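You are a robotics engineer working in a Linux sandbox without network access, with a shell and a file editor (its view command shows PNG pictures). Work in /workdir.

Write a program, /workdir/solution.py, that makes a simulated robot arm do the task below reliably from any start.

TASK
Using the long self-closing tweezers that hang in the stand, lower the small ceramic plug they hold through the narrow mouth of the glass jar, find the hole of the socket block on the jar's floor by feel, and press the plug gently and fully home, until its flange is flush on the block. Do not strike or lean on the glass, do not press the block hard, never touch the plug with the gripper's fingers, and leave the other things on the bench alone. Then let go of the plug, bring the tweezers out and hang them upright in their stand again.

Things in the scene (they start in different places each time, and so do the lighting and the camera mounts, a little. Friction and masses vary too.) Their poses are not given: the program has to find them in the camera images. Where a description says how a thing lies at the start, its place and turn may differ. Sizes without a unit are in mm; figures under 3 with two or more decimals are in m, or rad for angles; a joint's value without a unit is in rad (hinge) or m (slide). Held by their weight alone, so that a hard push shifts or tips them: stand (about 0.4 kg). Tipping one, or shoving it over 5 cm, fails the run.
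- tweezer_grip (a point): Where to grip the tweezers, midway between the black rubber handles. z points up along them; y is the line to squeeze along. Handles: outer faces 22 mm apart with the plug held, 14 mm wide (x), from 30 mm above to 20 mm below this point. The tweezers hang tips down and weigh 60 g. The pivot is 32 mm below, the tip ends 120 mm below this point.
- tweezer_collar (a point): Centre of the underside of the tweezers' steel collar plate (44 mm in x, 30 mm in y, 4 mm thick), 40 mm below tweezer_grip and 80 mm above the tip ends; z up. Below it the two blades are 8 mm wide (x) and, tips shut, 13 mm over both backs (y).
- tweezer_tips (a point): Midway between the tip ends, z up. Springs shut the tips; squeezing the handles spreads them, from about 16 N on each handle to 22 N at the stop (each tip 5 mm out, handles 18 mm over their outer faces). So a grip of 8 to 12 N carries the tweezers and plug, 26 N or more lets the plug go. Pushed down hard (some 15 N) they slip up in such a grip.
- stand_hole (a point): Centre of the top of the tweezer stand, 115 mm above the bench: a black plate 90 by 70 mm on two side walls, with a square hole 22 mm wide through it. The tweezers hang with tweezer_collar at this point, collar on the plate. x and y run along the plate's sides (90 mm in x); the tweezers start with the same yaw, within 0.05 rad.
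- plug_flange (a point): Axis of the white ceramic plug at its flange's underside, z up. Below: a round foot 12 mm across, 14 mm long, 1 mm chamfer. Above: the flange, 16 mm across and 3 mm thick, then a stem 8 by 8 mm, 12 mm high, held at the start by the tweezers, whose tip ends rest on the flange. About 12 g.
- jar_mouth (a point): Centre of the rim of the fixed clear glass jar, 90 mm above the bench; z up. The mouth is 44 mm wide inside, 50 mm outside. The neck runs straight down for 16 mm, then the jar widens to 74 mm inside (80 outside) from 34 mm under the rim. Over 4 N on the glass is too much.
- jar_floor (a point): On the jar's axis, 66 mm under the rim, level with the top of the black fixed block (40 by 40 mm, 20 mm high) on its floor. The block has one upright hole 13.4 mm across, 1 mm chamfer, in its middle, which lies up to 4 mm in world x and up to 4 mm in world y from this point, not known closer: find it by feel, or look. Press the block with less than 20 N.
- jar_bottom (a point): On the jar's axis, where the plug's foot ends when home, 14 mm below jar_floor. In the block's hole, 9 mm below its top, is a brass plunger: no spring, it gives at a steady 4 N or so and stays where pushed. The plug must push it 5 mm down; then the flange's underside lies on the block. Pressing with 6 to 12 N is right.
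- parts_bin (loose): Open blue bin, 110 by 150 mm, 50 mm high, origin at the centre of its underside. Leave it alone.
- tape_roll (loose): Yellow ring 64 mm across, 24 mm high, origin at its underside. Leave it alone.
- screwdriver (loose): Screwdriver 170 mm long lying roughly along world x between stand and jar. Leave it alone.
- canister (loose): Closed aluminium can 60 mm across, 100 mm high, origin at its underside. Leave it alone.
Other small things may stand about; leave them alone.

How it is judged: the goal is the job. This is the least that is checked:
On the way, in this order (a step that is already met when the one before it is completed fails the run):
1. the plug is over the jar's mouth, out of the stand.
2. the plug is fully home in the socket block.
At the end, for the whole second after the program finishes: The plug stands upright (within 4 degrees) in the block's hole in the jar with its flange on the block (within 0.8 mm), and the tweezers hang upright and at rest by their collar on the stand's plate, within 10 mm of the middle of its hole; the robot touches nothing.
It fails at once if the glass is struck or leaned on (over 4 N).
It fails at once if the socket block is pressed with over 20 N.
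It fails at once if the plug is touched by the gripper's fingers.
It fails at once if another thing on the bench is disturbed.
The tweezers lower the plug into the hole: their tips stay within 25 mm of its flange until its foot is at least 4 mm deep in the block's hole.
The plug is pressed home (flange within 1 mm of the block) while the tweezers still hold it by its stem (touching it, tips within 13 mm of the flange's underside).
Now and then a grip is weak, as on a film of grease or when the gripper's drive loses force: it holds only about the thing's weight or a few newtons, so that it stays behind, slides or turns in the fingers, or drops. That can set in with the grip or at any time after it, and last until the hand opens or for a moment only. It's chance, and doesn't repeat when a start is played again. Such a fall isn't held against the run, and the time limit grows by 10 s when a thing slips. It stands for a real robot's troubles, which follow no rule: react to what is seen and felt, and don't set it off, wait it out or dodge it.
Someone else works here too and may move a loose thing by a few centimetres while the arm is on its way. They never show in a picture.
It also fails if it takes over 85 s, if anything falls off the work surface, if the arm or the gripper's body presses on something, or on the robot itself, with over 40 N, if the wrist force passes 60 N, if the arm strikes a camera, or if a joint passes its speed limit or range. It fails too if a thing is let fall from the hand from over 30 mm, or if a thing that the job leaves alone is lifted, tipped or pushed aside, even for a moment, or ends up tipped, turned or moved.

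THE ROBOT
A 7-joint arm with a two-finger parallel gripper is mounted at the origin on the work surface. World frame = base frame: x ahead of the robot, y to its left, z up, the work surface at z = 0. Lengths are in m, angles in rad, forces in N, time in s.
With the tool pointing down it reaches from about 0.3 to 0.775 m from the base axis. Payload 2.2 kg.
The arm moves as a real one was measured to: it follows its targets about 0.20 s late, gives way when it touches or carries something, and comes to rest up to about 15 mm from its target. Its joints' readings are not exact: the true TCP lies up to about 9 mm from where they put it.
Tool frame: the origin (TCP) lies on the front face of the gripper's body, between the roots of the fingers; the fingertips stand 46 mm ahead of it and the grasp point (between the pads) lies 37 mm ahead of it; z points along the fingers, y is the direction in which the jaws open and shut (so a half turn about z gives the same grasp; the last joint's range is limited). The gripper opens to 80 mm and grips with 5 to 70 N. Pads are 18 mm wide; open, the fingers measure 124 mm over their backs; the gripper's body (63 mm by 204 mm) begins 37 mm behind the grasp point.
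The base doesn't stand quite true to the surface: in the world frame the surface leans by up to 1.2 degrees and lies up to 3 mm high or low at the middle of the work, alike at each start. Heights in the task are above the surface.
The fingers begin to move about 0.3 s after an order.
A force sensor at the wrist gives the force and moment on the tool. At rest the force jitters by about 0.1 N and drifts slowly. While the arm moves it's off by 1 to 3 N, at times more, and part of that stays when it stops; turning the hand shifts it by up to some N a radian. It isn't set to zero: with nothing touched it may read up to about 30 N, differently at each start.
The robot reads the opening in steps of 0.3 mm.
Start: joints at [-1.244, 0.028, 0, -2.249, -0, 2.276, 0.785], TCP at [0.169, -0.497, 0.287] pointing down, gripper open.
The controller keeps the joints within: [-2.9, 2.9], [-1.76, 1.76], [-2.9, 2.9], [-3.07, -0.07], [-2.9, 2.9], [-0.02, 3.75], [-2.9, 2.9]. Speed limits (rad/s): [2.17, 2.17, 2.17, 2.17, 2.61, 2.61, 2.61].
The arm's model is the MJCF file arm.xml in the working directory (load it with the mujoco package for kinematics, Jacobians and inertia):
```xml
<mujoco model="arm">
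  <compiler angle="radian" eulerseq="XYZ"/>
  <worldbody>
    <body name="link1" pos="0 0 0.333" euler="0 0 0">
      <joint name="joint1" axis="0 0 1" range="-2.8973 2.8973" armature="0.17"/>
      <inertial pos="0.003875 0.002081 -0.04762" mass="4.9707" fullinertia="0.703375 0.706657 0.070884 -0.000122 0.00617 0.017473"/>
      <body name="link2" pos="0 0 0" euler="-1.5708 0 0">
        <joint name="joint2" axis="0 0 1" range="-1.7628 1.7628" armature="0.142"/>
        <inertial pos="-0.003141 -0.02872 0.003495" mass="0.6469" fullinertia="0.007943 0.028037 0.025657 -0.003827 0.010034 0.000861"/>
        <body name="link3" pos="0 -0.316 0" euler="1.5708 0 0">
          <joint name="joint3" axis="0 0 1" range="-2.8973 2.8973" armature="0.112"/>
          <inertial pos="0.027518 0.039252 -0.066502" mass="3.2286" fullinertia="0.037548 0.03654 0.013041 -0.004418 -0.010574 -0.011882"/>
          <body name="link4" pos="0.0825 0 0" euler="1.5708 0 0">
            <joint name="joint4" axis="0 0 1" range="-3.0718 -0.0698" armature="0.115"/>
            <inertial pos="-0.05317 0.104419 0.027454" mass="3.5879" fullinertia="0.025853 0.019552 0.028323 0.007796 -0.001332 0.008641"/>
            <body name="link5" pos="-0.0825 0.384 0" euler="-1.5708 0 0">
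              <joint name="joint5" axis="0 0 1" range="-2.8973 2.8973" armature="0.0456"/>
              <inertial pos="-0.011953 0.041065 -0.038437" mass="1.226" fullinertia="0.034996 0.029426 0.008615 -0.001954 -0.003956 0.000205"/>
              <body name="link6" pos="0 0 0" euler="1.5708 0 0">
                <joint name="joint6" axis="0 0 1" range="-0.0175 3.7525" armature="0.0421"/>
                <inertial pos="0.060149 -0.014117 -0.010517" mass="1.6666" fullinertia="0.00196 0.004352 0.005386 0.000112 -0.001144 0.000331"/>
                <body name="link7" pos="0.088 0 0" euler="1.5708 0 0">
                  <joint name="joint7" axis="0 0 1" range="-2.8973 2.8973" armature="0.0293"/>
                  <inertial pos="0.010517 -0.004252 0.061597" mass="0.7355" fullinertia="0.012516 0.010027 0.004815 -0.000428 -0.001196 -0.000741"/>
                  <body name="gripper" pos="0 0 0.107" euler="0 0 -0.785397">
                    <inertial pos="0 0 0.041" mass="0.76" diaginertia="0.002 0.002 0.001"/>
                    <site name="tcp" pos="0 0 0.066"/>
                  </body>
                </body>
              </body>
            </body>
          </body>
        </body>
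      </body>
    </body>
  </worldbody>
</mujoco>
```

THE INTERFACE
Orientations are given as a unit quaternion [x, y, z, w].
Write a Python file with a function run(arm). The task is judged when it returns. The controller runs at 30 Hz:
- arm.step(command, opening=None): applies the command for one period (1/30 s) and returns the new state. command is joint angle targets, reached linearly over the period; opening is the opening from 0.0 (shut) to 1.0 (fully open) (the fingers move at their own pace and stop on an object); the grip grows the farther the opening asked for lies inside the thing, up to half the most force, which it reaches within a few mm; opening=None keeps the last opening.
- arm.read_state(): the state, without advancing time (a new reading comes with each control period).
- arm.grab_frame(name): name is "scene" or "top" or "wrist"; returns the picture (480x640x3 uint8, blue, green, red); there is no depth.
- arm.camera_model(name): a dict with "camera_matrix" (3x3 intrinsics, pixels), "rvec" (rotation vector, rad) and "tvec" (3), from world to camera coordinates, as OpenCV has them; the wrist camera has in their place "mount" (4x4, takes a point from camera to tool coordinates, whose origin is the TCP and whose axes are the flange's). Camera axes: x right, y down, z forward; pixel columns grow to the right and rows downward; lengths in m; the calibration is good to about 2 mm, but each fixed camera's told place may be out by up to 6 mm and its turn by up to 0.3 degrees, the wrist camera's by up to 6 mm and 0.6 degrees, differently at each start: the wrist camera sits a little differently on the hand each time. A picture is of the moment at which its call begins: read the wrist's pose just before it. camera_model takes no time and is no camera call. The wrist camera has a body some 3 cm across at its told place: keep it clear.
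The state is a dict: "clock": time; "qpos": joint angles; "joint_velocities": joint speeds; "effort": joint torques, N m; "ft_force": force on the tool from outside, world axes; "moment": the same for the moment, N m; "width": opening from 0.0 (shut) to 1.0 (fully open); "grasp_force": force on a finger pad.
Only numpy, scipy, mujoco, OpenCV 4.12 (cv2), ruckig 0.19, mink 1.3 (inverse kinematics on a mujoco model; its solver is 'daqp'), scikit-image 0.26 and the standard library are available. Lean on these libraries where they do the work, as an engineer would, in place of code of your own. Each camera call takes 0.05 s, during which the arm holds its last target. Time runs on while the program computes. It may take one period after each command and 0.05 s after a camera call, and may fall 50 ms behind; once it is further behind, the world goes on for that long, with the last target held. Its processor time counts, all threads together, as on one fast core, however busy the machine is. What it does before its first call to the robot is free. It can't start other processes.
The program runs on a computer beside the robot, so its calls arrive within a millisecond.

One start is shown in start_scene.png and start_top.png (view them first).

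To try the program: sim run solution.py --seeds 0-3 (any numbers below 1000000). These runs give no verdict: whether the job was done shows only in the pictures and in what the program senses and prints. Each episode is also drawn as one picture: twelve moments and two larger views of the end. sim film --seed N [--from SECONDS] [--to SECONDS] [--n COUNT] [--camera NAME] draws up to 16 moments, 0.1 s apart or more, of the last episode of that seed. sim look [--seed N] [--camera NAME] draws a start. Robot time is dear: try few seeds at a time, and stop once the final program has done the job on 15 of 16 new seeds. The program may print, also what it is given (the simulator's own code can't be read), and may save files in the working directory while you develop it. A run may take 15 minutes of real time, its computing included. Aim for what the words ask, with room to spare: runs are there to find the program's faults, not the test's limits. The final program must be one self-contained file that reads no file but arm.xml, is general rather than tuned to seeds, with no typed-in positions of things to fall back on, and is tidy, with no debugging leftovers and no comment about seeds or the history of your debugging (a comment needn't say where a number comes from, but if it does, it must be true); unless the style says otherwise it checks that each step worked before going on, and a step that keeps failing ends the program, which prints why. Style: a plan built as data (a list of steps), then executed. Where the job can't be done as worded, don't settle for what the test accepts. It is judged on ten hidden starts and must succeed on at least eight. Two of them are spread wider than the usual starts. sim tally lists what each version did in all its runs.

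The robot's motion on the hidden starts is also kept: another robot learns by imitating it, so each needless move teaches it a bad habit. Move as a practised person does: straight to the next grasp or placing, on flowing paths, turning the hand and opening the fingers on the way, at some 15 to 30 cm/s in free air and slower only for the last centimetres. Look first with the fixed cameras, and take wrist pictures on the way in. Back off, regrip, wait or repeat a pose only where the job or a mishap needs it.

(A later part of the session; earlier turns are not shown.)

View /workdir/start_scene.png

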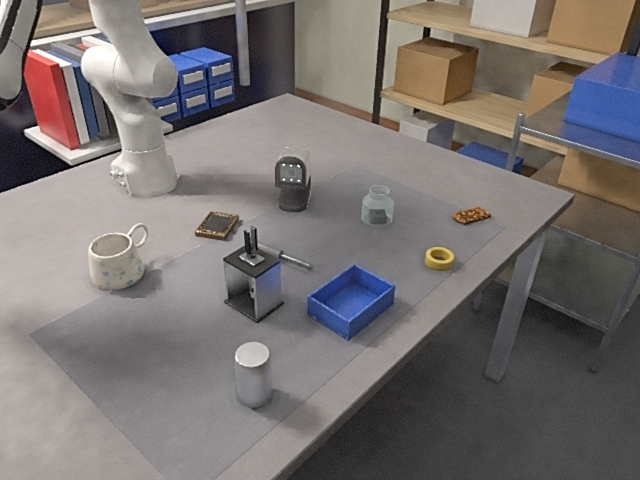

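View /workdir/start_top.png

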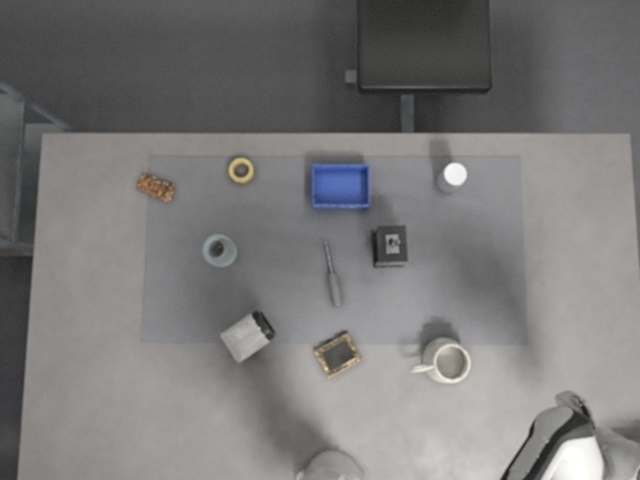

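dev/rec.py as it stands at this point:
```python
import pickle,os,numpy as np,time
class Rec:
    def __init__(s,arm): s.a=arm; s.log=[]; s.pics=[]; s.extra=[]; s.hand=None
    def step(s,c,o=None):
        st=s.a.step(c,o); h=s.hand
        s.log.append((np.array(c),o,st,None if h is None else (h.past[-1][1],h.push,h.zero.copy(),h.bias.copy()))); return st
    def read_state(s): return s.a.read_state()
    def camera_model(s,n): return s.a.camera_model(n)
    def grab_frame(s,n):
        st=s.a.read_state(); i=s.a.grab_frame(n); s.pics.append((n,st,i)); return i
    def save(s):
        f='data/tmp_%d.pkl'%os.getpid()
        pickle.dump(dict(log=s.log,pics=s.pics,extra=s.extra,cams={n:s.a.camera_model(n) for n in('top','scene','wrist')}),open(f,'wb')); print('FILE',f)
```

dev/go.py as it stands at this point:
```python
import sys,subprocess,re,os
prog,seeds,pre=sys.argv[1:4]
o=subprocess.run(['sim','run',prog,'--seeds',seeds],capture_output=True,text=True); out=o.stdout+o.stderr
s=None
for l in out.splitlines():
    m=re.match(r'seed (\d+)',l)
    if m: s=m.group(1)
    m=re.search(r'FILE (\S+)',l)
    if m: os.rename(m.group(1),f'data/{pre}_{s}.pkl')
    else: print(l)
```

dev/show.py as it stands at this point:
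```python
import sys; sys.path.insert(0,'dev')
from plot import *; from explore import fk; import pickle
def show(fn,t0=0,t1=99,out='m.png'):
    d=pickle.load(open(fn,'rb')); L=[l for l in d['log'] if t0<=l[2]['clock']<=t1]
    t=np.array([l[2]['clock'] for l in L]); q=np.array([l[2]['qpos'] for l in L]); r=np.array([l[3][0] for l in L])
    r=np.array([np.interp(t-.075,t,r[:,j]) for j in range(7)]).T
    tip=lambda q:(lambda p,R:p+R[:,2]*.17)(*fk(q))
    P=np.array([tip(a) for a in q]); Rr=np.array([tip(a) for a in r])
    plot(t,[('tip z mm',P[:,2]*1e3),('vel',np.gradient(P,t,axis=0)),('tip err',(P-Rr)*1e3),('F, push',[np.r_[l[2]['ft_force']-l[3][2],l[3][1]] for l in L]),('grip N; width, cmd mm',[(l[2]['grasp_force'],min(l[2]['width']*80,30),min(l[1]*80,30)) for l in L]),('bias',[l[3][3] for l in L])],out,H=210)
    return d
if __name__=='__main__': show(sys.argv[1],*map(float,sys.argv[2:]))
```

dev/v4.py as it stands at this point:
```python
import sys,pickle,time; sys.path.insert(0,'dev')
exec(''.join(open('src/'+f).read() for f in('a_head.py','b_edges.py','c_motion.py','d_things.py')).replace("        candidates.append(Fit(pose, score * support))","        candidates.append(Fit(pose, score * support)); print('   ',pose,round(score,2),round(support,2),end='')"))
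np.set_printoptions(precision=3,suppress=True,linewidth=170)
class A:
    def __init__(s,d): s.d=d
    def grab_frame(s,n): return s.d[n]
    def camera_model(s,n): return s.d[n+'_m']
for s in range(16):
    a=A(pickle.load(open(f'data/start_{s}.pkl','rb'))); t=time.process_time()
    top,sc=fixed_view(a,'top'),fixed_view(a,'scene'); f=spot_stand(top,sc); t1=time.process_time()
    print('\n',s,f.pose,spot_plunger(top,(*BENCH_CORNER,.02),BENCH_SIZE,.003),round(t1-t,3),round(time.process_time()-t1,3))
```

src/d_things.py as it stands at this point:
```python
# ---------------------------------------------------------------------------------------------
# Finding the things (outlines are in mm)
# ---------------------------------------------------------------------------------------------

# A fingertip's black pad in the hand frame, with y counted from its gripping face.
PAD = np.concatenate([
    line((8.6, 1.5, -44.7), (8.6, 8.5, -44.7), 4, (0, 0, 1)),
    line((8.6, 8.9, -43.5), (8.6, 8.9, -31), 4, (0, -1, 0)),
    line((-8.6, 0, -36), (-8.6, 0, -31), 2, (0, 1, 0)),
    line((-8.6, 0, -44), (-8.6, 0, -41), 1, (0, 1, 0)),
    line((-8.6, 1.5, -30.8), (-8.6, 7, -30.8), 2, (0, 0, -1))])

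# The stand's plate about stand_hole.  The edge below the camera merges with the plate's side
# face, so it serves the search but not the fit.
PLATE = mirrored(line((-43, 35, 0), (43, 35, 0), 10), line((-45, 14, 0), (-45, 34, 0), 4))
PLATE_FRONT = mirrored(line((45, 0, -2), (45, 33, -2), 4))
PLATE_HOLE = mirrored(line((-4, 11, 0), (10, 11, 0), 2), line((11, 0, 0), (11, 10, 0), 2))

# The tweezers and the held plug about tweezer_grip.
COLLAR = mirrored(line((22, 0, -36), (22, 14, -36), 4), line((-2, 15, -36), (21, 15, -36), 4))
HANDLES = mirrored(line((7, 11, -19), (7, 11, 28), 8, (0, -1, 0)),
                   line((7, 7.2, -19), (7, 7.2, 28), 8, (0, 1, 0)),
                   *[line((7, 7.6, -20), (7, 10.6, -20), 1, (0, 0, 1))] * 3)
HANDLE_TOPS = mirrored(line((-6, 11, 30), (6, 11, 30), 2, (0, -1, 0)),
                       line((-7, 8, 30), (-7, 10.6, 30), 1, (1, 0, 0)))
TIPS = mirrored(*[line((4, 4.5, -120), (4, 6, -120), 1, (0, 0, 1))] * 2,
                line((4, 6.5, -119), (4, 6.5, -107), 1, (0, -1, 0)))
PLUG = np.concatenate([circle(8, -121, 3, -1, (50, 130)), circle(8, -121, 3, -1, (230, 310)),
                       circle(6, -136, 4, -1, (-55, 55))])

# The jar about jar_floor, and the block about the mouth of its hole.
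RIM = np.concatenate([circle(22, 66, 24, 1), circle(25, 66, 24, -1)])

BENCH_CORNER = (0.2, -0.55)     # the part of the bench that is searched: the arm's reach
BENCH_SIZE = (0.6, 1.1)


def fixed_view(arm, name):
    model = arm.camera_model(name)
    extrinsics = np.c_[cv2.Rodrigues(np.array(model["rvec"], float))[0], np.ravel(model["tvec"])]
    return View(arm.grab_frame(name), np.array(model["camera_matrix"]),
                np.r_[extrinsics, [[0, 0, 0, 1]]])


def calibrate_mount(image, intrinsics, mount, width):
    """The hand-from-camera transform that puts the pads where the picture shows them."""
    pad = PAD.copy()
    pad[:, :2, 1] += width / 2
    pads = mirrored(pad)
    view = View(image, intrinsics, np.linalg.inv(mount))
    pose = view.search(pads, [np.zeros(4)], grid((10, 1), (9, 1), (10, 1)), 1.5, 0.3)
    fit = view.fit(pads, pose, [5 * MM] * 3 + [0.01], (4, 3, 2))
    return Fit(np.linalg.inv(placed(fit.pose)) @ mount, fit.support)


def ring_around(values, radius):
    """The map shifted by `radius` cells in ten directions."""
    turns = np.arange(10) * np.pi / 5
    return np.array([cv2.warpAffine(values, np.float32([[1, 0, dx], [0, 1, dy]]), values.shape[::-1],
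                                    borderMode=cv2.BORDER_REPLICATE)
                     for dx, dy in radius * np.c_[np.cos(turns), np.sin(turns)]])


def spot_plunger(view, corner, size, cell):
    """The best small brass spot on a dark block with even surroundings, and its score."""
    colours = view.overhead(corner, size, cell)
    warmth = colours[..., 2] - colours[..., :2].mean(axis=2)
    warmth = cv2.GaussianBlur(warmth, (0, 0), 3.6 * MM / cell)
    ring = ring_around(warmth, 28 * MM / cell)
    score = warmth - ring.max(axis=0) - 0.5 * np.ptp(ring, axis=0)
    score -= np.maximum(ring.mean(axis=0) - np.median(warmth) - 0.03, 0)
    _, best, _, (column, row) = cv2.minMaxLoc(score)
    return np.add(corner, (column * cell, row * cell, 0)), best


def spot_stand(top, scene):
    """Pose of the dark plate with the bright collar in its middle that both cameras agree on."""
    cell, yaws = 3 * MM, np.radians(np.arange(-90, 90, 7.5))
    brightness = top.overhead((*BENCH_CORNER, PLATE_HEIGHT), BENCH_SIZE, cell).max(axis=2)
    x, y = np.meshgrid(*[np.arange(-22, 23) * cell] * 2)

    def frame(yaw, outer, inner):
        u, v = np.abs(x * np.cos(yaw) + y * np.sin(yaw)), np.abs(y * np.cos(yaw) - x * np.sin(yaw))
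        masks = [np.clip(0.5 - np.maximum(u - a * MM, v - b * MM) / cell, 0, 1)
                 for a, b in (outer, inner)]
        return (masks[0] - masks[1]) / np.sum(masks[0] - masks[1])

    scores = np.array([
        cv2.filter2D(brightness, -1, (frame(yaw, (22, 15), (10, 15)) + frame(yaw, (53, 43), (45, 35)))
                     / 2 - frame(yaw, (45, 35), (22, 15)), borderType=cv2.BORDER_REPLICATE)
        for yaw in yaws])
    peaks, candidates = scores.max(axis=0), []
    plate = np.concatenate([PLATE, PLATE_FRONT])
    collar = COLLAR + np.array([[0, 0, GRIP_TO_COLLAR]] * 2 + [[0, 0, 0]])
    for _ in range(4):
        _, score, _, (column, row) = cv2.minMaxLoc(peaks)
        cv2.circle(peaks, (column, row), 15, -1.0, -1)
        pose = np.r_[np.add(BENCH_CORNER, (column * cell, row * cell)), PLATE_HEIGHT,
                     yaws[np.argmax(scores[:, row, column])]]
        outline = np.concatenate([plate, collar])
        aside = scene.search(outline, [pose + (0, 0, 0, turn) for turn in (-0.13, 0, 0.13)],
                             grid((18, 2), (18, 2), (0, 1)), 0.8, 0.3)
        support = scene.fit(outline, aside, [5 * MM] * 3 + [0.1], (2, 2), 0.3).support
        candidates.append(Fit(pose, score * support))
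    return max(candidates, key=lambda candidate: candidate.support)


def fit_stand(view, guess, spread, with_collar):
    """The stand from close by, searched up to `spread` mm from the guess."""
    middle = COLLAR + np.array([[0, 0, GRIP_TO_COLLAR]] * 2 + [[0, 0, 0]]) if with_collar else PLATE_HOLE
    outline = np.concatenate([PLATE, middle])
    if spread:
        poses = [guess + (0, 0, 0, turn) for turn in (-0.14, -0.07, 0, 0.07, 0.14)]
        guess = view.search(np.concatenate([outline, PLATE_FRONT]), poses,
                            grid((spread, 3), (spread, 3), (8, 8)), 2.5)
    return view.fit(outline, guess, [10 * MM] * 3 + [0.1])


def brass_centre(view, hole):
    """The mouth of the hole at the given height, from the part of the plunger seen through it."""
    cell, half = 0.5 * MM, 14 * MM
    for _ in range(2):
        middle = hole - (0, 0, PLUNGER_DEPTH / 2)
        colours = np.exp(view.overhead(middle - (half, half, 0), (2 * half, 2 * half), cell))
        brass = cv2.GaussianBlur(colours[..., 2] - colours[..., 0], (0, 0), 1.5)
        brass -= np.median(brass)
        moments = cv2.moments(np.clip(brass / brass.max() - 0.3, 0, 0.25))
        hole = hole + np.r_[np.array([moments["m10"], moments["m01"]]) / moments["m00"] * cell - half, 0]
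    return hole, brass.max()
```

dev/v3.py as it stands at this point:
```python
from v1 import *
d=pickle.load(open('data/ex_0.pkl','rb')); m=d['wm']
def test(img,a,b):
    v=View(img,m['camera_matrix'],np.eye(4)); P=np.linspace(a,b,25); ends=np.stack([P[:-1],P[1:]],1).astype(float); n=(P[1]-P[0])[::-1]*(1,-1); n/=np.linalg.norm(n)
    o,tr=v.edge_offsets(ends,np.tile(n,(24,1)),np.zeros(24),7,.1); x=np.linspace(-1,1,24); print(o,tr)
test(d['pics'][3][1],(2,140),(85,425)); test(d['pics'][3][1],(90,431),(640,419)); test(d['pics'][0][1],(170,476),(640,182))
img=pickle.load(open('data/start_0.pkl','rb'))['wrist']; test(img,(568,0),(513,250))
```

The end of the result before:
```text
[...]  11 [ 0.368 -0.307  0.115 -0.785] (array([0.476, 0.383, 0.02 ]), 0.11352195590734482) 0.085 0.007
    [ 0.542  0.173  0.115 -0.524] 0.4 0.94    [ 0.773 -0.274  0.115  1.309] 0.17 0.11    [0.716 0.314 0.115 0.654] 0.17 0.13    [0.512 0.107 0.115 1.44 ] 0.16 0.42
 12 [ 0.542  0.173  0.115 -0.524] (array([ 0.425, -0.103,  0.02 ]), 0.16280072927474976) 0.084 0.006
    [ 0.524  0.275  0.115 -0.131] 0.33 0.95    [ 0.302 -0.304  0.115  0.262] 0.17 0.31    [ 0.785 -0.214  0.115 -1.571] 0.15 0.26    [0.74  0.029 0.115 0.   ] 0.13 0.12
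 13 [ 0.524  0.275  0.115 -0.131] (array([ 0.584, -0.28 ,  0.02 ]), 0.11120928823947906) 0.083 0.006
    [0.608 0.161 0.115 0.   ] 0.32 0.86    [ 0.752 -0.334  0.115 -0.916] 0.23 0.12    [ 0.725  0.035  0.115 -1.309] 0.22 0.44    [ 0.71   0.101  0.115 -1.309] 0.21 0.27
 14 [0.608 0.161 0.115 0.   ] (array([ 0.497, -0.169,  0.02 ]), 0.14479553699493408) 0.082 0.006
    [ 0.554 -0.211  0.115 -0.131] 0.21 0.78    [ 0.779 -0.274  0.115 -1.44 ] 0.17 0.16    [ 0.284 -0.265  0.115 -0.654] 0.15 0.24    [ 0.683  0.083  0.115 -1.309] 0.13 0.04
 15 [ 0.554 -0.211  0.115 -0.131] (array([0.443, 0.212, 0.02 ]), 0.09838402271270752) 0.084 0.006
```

```bash
cd /workdir; for s in $(seq 100 199); do p=$(sim look --seed $s --camera top | awk '{print $2}'); mv $p looks/top_$s.png; done
cat > dev/v5.py <<'E'
import sys,pickle,time,glob; sys.path.insert(0,'dev')
exec(''.join(open('src/'+f).read() for f in('a_head.py','b_edges.py','c_motion.py','d_things.py')).replace("    _, best, _, (column, row) = cv2.minMaxLoc(score)\n","    _, best, _, (column, row) = cv2.minMaxLoc(score)\n    s2=score.copy(); cv2.circle(s2,(column,row),15,-1,-1); best=(best,s2.max())\n"))
np.set_printoptions(precision=3,suppress=True,linewidth=170)
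d=pickle.load(open('data/start_0.pkl','rb'))
class A:
    def grab_frame(s,n): return img
    def camera_model(s,n): return d[n+'_m']
R=[]
for f in glob.glob('looks/top_*'):
    img=cv2.imread(f); top=fixed_view(A(),'top'); p,b=spot_plunger(top,(*BENCH_CORNER,.02),BENCH_SIZE,.003); u,v=top.project(p).astype(int)
    R.append((b[0]-b[1],b,f,p,cv2.resize(np.pad(img,((30,30),(30,30),(0,0)))[v:v+60,u:u+60],None,fx=2,fy=2)))
R.sort(key=lambda r:r[0])
for r in R[:10]: print(np.array(r[1]),r[2],r[3])
P=np.array([r[3] for r in R]); print(P.min(0),P.max(0),np.abs(P[:,1]).min())
cv2.imwrite('m.png',np.vstack([np.hstack([r[4] for r in R[i*14:i*14+14]]) for i in range(8)]))
E
python dev/v5.py
```

View /workdir/m.png

```text
[0.109 0.094] looks/top_174.png [0.701 0.41  0.02 ]
[0.048 0.002] looks/top_190.png [0.539 0.323 0.02 ]
[0.083 0.022] looks/top_151.png [ 0.593 -0.244  0.02 ]
[0.066 0.002] looks/top_6.png [0.491 0.182 0.02 ]
[0.074 0.01 ] looks/top_181.png [0.536 0.305 0.02 ]
[0.075 0.008] looks/top_113.png [0.449 0.236 0.02 ]
[0.071 0.003] looks/top_131.png [0.512 0.281 0.02 ]
[0.072 0.002] looks/top_183.png [ 0.581 -0.25   0.02 ]
[0.082 0.005] looks/top_9.png [ 0.65  -0.298  0.02 ]
[0.084 0.001] looks/top_120.png [0.59  0.245 0.02 ]
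[ 0.389 -0.382  0.02 ] [0.71 0.41 0.02] 0.07699999999999996
```

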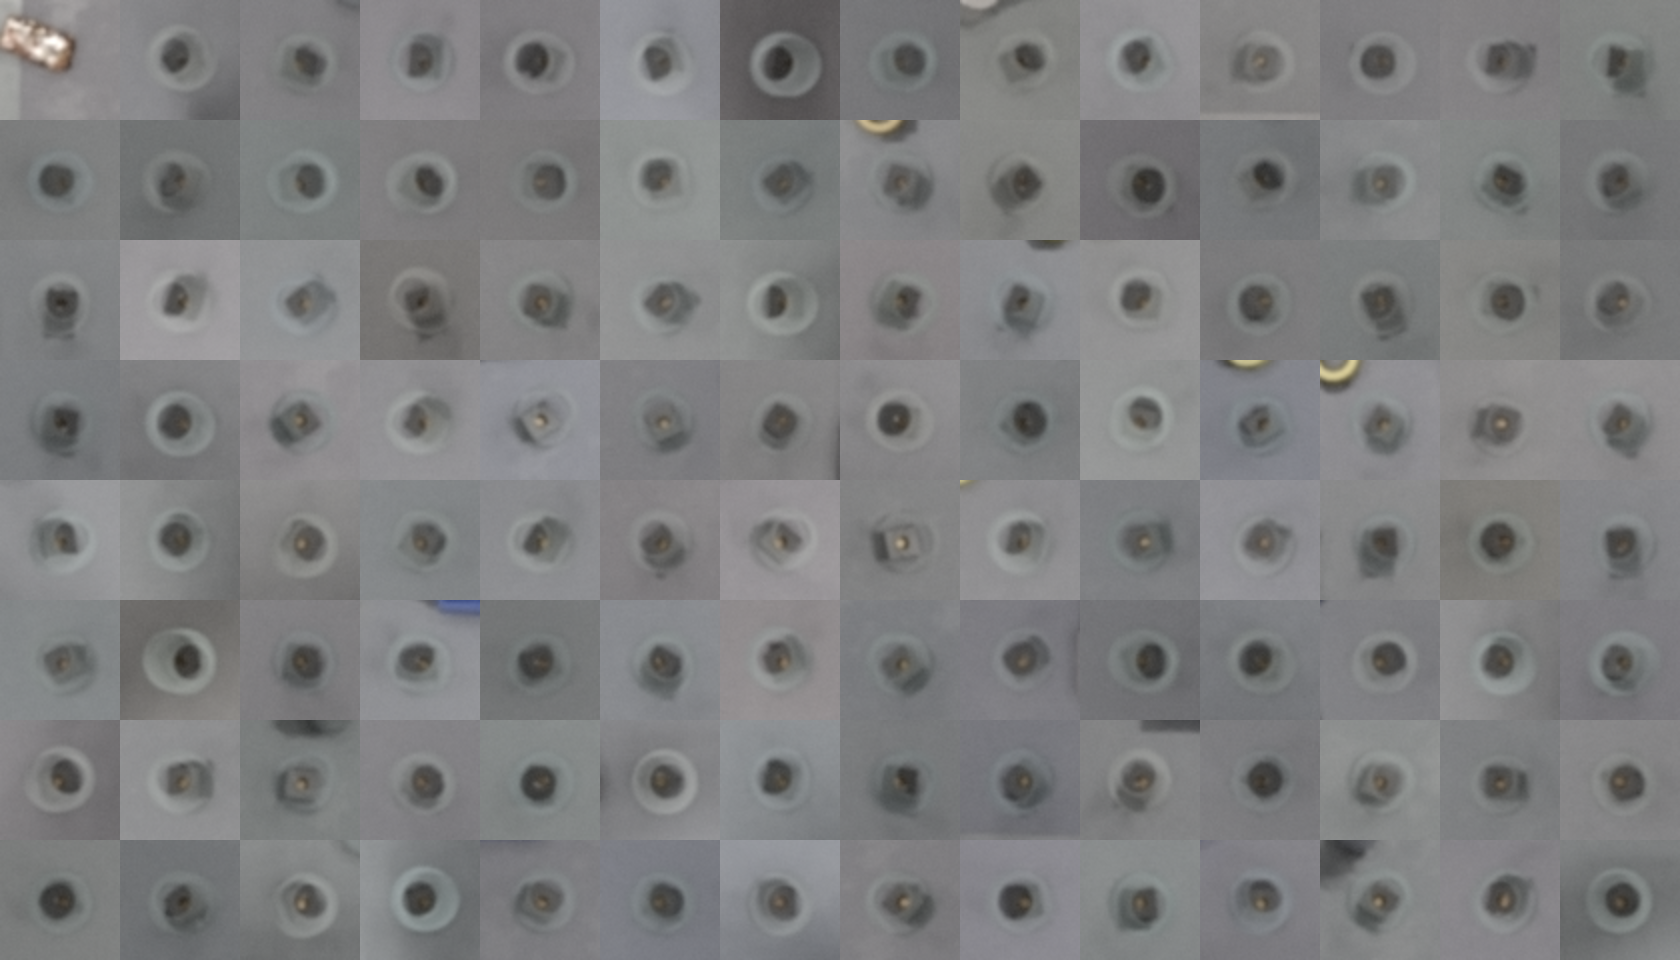

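```bash
cd /workdir; python - <<'E'
s=open('src/d_things.py').read()
s=s.replace('''    ring = ring_around(warmth, 28 * MM / cell)
    score = warmth - ring.max(axis=0) - 0.5 * np.ptp(ring, axis=0)
''','''    ring = ring_around(warmth, 28 * MM / cell)
    shade = ring_around(cv2.GaussianBlur(colours.mean(axis=2), (0, 0), 3.6 * MM / cell), 28 * MM / cell)
    score = warmth - ring.max(axis=0) - 0.5 * np.ptp(ring, axis=0)
    score -= 0.2 * np.maximum(np.ptp(shade, axis=0) - 0.4, 0)
    score -= np.maximum(ring_around(warmth, 17 * MM / cell).max(axis=0) - (warmth + ring.mean(axis=0)) / 2, 0)
''')
open('src/d_things.py','w').write(s)
E
python dev/v5.py
cat >> src/d_things.py <<'E'
def fit_jar(view, hole):
    """The jar's axis at the height of the block's top, from its rim."""
    guess = view.search(RIM, [hole], grid((7, 1), (7, 1), (12, 2)), 1.0, 0.08)
    return view.fit(RIM, guess, [10 * MM] * 3, (2, 2), 0.05)


E
cat > src/e_job.py <<'E'
# ---------------------------------------------------------------------------------------------
# The steps of the job
# ---------------------------------------------------------------------------------------------

TRAVEL_SPEED = 0.27
CARRY_HEIGHT = 150 * MM         # of the tweezers' lowest point above the bench
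GRIP_PER_METRE = 15e3           # grip gained by asking for an opening inside the handles
CARRY_GRIP = 9.5
PRESS_FORCE = 8.5


class Job:
    def __init__(self, arm):
        self.arm = arm
        self.hand = Hand()
        self.hand.connect(arm)
        camera = arm.camera_model("wrist")
        self.intrinsics = np.array(camera["camera_matrix"])
        self.mount = TURN_OVER @ camera["mount"]
        self.last_look = 0.0
        self.stand = self.hole = self.resting = self.held = None
        self.has_plug = True

    def follow(self, done, look=None, every=0.25, timeout=8.0):
        """Keep moving until `done()`, handing a wrist picture to `look` now and then."""
        hand = self.hand
        deadline = hand.now + timeout
        while not done():
            if hand.now > deadline:
                raise Failure("the motion did not finish")
            if look and hand.now - self.last_look > every:
                look(*self.picture())
            else:
                hand.tick()

    def pause(self, seconds):
        end = self.hand.now + seconds
        self.follow(lambda: self.hand.now >= end)

    def picture(self):
        """One wrist picture, as views of the world and of the hand frame."""
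        hand = self.hand
        hand.tick(lead=0.025)       # evens out the hold during the camera call
        pose, self.last_look = hand.pose, hand.now
        image = self.arm.grab_frame("wrist")
        hand.sense(self.arm.read_state())
        return (View(image, self.intrinsics, np.linalg.inv(pose @ self.mount)),
                View(image, self.intrinsics, np.linalg.inv(self.mount)))

    def steer(self, xy, speed=TRAVEL_SPEED):
        if np.linalg.norm(self.hand.xy.goal - xy) > 0.25 * MM:
            self.hand.xy.aim(self.hand.now, xy, speed)

    def offset(self, length):
        """From the hand to the point `length` down the held tweezers, once the hand has turned."""
        turn = placed([0, 0, 0, *self.hand.yaw.goal, *self.hand.pitch.goal])
        return apply(turn @ placed(self.held), (0, 0, -length))

    def point(self, length):
        """Where the point `length` down the held tweezers is now."""
        return apply(self.hand.pose @ placed(self.held), (0, 0, -length))

    def survey(self):
        hand = self.hand
        image = self.arm.grab_frame("wrist")
        top, scene = fixed_view(self.arm, "top"), fixed_view(self.arm, "scene")
        self.mount, support = calibrate_mount(image, self.intrinsics, self.mount, hand.width)
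        self.stand, score = spot_stand(top, scene)
        self.hole, s2 = spot_plunger(top, (*BENCH_CORNER, BLOCK_HEIGHT - PLUNGER_DEPTH / 2), BENCH_SIZE, 3 * MM)
        self.hole[2] = BLOCK_HEIGHT
        self.resting = self.stand + (0, 0, GRIP_TO_COLLAR, 0)
        print('survey', support, score, s2, self.stand, self.hole)
        hand.tick()

    def reach(self):
        hand = self.hand
        seen = []
        def look(world, _):
            if np.linalg.norm(hand.position[:2] - self.stand[:2]) > 0.11: return
            fit = fit_stand(world, self.stand, 0 if seen else 36, True)
            if fit.support > 0.4:
                self.stand = fit.pose
                tw = world.fit(np.concatenate([COLLAR, HANDLES, HANDLE_TOPS]), self.stand + (0, 0, GRIP_TO_COLLAR, 0), [3 * MM, 3 * MM, 0.5 * MM, 0.05])
                self.resting = tw.pose
                seen.append(tw)
                self.steer(self.resting[:2])
                hand.yaw.aim(hand.now, self.resting[3], 1.2)
                print('%.2f stand' % hand.now, fit.pose * 1e3, round(fit.support, 2), tw.pose * 1e3, round(tw.support, 2))
        hand.opening = 45 * MM
        self.steer(self.resting[:2])
        hand.yaw.aim(hand.now, self.resting[3], 1.2)
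        self.follow(lambda: hand.xy.time_left(hand.now) < 0.6, look, 0.2)
        hand.z.aim(hand.now, self.resting[2] + 95 * MM, 0.12)
        self.follow(lambda: hand.xy.time_left(hand.now) < 0.3 and seen, look, 0.15)
        hand.z.aim(hand.now, self.resting[2] + GRASP_POINT, 0.12)
        self.follow(lambda: hand.position[2] < self.resting[2] + 70 * MM, look, 0.15)
        hand.z.aim(hand.now, self.resting[2] + GRASP_POINT, 0.12)
        self.follow(lambda: hand.z.time_left(hand.now) < 0.25)

    def squeeze(self, force):
        self.hand.opening = HANDLE_WIDTH + 0.07 * MM - force / GRIP_PER_METRE

    def grasp(self):
        hand = self.hand
        self.squeeze(CARRY_GRIP)
        self.follow(lambda: hand.grip > 7, timeout=2)
        self.held = pose_of(np.linalg.inv(hand.pose) @ placed(self.resting))
        print('%.2f grasp' % hand.now, self.held * 1e3, hand.grip)
        self.held[[1, 3, 4, 5]] = 0

    def watch(self, _, near):
        lowest = GRIP_TO_FOOT
        edges = np.concatenate([COLLAR, HANDLES])
        if self.point(GRIP_TO_TIPS)[2] > self.stand[2] or np.linalg.norm(self.hand.position[:2] - self.stand[:2]) > .05:
            edges = np.concatenate([edges, TIPS])
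        fit = near.fit(edges, self.held, [2 * MM, 1 * MM, 2 * MM, 0.01, 0.03, 0.01], (4, 2, 2))
        self.held = fit.pose
        print('%.2f held' % self.hand.now, fit.pose * 1e3, round(fit.support, 2), round(self.hand.grip, 1))

    def lift(self):
        hand = self.hand
        hand.z.aim(hand.now, self.stand[2] - PLATE_HEIGHT + CARRY_HEIGHT - self.offset(GRIP_TO_FOOT)[2], 0.16)
        self.follow(lambda: self.point(GRIP_TO_FOOT)[2] > self.stand[2] - 5 * MM, self.watch)

    def carry(self):
        hand = self.hand
        seen = []
        def look(world, near):
            self.watch(world, near)
            if np.linalg.norm(hand.position[:2] - self.hole[:2]) > 0.13: return
            hole = self.hole
            if not seen:
                hole, score = spot_plunger(world, hole - (60 * MM, 60 * MM, PLUNGER_DEPTH / 2), (0.12, 0.12), 1.5 * MM)
                hole[2] = self.hole[2]
                print('spot', hole, score)
            if self.point(GRIP_TO_FOOT)[2] < self.hole[2] + 42 * MM: return
            hole, strength = brass_centre(world, hole)
            jar = fit_jar(world, hole)
            if jar.support > 0.4:
                hole, strength = brass_centre(world, world.on_level(world.project(hole), jar.pose[2]))
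            self.hole = hole
            seen.append(hole)
            print('%.2f hole' % hand.now, hole * 1e3, round(strength), jar.pose * 1e3, round(jar.support, 2))
            self.steer((self.hole - self.offset(GRIP_TO_FOOT))[:2])
        height = lambda h: self.hole[2] + h - self.offset(GRIP_TO_FOOT)[2]
        self.steer((self.hole - self.offset(GRIP_TO_FOOT))[:2])
        self.follow(lambda: hand.xy.time_left(hand.now) < 0.3 and seen, look, 0.2)
        hand.z.aim(hand.now, height(10 * MM), 0.09, -0.018)
        self.follow(lambda: hand.z.time_left(hand.now) < 0.4, look, 0.15)
        hand.z.aim(hand.now, height(8 * MM), 0.09, -0.018)
        self.follow(lambda: hand.z.time_left(hand.now) < -0.15, look, 0.15)
        hand.tare()

    def press(self):
        hand = self.hand
        depth = lambda: self.hole[2] - self.point(GRIP_TO_FOOT)[2]
        self.follow(lambda: hand.force[2] > 2 or depth() > 20 * MM)
        print('%.2f touch' % hand.now, depth() * 1e3, hand.force)
        hand.insist = False
        limit = lambda: PRESS_FORCE if depth() > 5 * MM else 4.5
        heights = deque(maxlen=8)
        def stalled():
            hand.z.reset(hand.now, hand.position[2:], -0.01)
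            hand.push += np.clip(3 * (limit() + 1 - hand.force[2]), -20, 9) * PERIOD
            heights.append(hand.position[2])
            return len(heights) == 8 and np.ptp(heights) < 0.4 * MM and hand.force[2] > limit() - 1
        self.follow(stalled, self.watch, 0.4, timeout=4)
        print('%.2f stalled' % hand.now, depth() * 1e3, hand.force)
        self.watch(*self.picture())
        if depth() < 9 * MM: raise Failure('missed')

    def release(self):
        hand = self.hand
        hand.opening = 14 * MM
        hand.z.reset(hand.now, hand.position[2:])
        def opened():
            hand.push *= 0.7
            return hand.width < 19 * MM and hand.grip > 26
        self.follow(opened, timeout=2)
        hand.push, hand.insist = 0.0, True
        self.has_plug = False
        start = hand.position[2]
        hand.z.aim(hand.now, self.hole[2] - BLOCK_HEIGHT + CARRY_HEIGHT - self.offset(GRIP_TO_TIPS)[2], 0.16)
        self.follow(lambda: hand.position[2] > start + 15 * MM)
        self.squeeze(12)
        self.follow(lambda: self.point(GRIP_TO_TIPS)[2] > self.hole[2] + BLOCK_TO_RIM, lambda *a: None)

    def hang(self):
        hand = self.hand
        def look(world, near):
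            self.watch(world, near)
            if np.linalg.norm(hand.position[:2] - self.stand[:2]) < 0.11:
                fit = fit_stand(world, self.stand, 0, False)
                print('%.2f stand' % hand.now, fit.pose * 1e3, round(fit.support, 2))
            self.steer((self.stand[:3] - self.offset(GRIP_TO_TIPS))[:2])
        self.steer((self.stand[:3] - self.offset(GRIP_TO_TIPS))[:2])
        self.follow(lambda: hand.xy.time_left(hand.now) < 0.1, look)
        hand.z.aim(hand.now, self.stand[2] + 5 * MM - self.offset(GRIP_TO_COLLAR)[2], 0.12, -0.02)
        self.follow(lambda: hand.z.time_left(hand.now) < -0.1, look)
        hand.tare()
        self.follow(lambda: hand.force[2] > 1.5 or self.point(GRIP_TO_COLLAR)[2] < self.stand[2] - 5 * MM)
        print('%.2f hung' % hand.now, (self.point(GRIP_TO_COLLAR) - self.stand[:3]) * 1e3, hand.force)
        hand.halt()
        hand.opening = 45 * MM
        self.follow(lambda: hand.width > 30 * MM)
        hand.z.aim(hand.now, hand.position[2] + 60 * MM, 0.15)
        self.follow(lambda: hand.z.time_left(hand.now) < 0, lambda *a: None)


def run(arm):
    job = Job(arm)
    if hasattr(arm, 'log'): arm.hand = job.hand
    for f in (job.survey, job.reach, job.grasp, job.lift, job.carry, job.press, job.release, job.hang):
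        f()
E
cat > dev/build.sh <<'E'
cd /workdir; cat src/[a-z]_*.py > solution.py
cat > dev/dbg.py <<'F'
import sys; sys.path.insert(0,'dev'); sys.path.insert(0,'.')
import numpy as np, traceback; np.set_printoptions(precision=2,suppress=True,linewidth=170)
import solution; from rec import Rec
def run(arm):
    arm=Rec(arm)
    try: solution.run(arm)
    except Exception: traceback.print_exc(file=sys.stdout)
    finally: arm.save()
F
E
sh dev/build.sh; python dev/go.py dev/dbg.py 1 r; python dev/show.py data/r_1.pkl
```

View /workdir/m.png

```text
[0.048 0.002] looks/top_190.png [0.539 0.323 0.02 ]
[0.066 0.002] looks/top_6.png [0.491 0.182 0.02 ]
[0.094 0.026] looks/top_174.png [ 0.515 -0.274  0.02 ]
[0.071 0.002] looks/top_131.png [0.512 0.281 0.02 ]
[0.072 0.002] looks/top_183.png [ 0.581 -0.25   0.02 ]
[0.075 0.002] looks/top_113.png [0.449 0.236 0.02 ]
[0.074 0.002] looks/top_181.png [0.536 0.305 0.02 ]
[0.082 0.002] looks/top_9.png [ 0.65  -0.298  0.02 ]
[0.083 0.002] looks/top_151.png [ 0.593 -0.244  0.02 ]
[0.084 0.001] looks/top_120.png [0.59  0.245 0.02 ]
[ 0.389 -0.382  0.02 ] [0.71  0.383 0.02 ] 0.07699999999999996
seed 1: ran (12.08 s, 0.15 s of it while the program computed)
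  peaks (forces smoothed over 0.04 s; joint_speed as a share of its limit): {'wrist_N': 3.96, 'joint_speed': 0.37}
  printed:
    survey 0.956249389411918 0.2583295944937004 0.12291958928108215 [0.59 0.25 0.12 0.26] [ 0.61 -0.17  0.02]
    3.53 stand [604.22 232.89 121.64 243.58] 0.81 [604.63 232.62 161.53 268.6 ] 0.36
    3.72 stand [601.95 233.49 117.89 241.79] 0.75 [601.64 233.09 157.91 255.33] 0.86
    3.93 stand [601.87 233.68 118.99 235.93] 0.73 [601.68 233.44 159.11 241.97] 0.8
    4.15 stand [601.78 233.78 119.02 237.35] 0.7 [601.65 233.36 159.05 247.34] 0.78
    4.33 stand [601.58 233.63 118.66 237.58] 0.71 [601.33 233.14 158.64 248.69] 0.74
    4.52 stand [601.39 233.78 119.04 238.15] 0.77 [601.24 233.26 158.81 252.53] 0.75
    5.28 grasp [ -1.12   0.45 -37.04   1.27  -0.21   0.77] 9.043328315019608
    5.37 held [ -2.12   0.12 -36.91   1.14 -47.22   8.08] 0.65 10.1
    5.68 held [ -3.74   0.1  -38.81  -0.26 -58.64   5.35] 0.74 10.2
    6.00 held [ -4.25   0.15 -39.6   -2.55 -53.65   5.63] 0.76 10.2
    6.25 held [ -4.16   0.19 -39.6   -5.11 -46.4    5.88] 0.77 10.2
    6.50 held [ -3.64   0.19 -39.31  -6.58 -28.03   5.29] 0.79 10.2
    6.75 held [ -3.55   0.17 -39.22  -7.09 -27.     5.35] 0.8 10.2
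    7.00 held [ -3.3    0.18 -38.87  -7.54 -26.19   7.39] 0.82 10.2
    7.25 held [ -3.62   0.2  -39.34  -7.63 -27.48   7.04] 0.82 10.2
    7.50 held [ -3.4    0.21 -39.08  -9.08 -26.64   6.1 ] 0.8 10.2
    spot [ 0.62 -0.18  0.02] 0.05838102102279663
    7.50 hole [ 624.47 -182.61   20.53] 18 [ 625.32 -182.5    20.53] 0.92
    7.75 held [ -3.32   0.22 -39.01  -9.77 -25.57   6.17] 0.79 10.2
    7.75 hole [ 623.21 -184.69   20.25] 28 [ 624.52 -182.92   20.25] 0.89
    8.00 held [ -3.11   0.16 -38.77  -9.35 -24.86   6.58] 0.8 10.2
    8.00 hole [ 622.51 -184.01   18.88] 40 [ 623.6  -183.33   18.88] 0.9
    8.22 held [ -3.19   0.14 -38.87  -9.3  -25.08   8.21] 0.77 10.2
    8.22 hole [ 621.78 -184.64   18.12] 40 [ 623.07 -183.51   18.12] 0.84
    8.40 held [ -3.07   0.16 -38.7   -9.55 -25.45   7.88] 0.77 10.2
    8.40 hole [ 621.55 -184.86   17.44] 41 [ 622.78 -183.58   17.44] 0.79
    8.58 held [ -3.14   0.18 -38.81 -10.19 -24.7    8.18] 0.83 10.2
    8.58 hole [ 621.75 -184.33   19.03] 41 [ 622.86 -183.02   19.03] 0.83
    8.80 held [ -3.25   0.21 -38.98 -10.1  -25.23   7.46] 0.84 10.2
    8.80 hole [ 621.61 -183.89   18.81] 44 [ 622.73 -182.7    18.81] 0.8
    8.98 held [ -3.27   0.2  -38.96 -10.23 -25.59   7.62] 0.87 10.2
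    8.98 hole [ 621.45 -183.76   18.91] 41 [ 622.61 -182.38   18.91] 0.9
    9.17 held [ -3.11   0.21 -38.76 -10.13 -24.39   7.08] 0.8 10.2
    9.17 hole [ 621.28 -183.23   18.83] 46 [ 622.45 -182.14   18.83] 0.76
    9.35 held [ -3.32   0.23 -39.01 -10.21 -25.87   6.84] 0.79 10.2
    9.57 held [ -3.28   0.23 -39.02  -9.58 -25.25   6.63] 0.81 10.2
    9.75 held [ -3.23   0.18 -38.93  -8.84 -25.01   6.56] 0.85 10.2
    10.18 touch 0.038758955768991576 [0.12 0.11 3.42]
    10.27 held [ -3.75   0.25 -39.57  -9.77 -21.71   9.85] 0.78 10.3
    10.63 stalled 0.7067128903345821 [0.07 0.11 3.57]
    10.72 held [ -3.95   0.28 -39.88 -10.56 -21.9   10.35] 0.8 10.3
    Traceback (most recent call last):
      File "/workdir/dev/dbg.py", line 6, in run
        try: solution.run(arm)
             ~~~~~~~~~~~~^^^^^
      File "/workdir/solution.py", line 723, in run
        f()
        ~^^
      File "/workdir/solution.py", line 679, in press
        if depth() < 9 * MM: raise Failure('missed')
                             ^^^^^^^^^^^^^^^^^^^^^^^
    solution.Failure: missed
seed 1 drawn, picture: /workdir/pics/film_21_1.png
1 run
```

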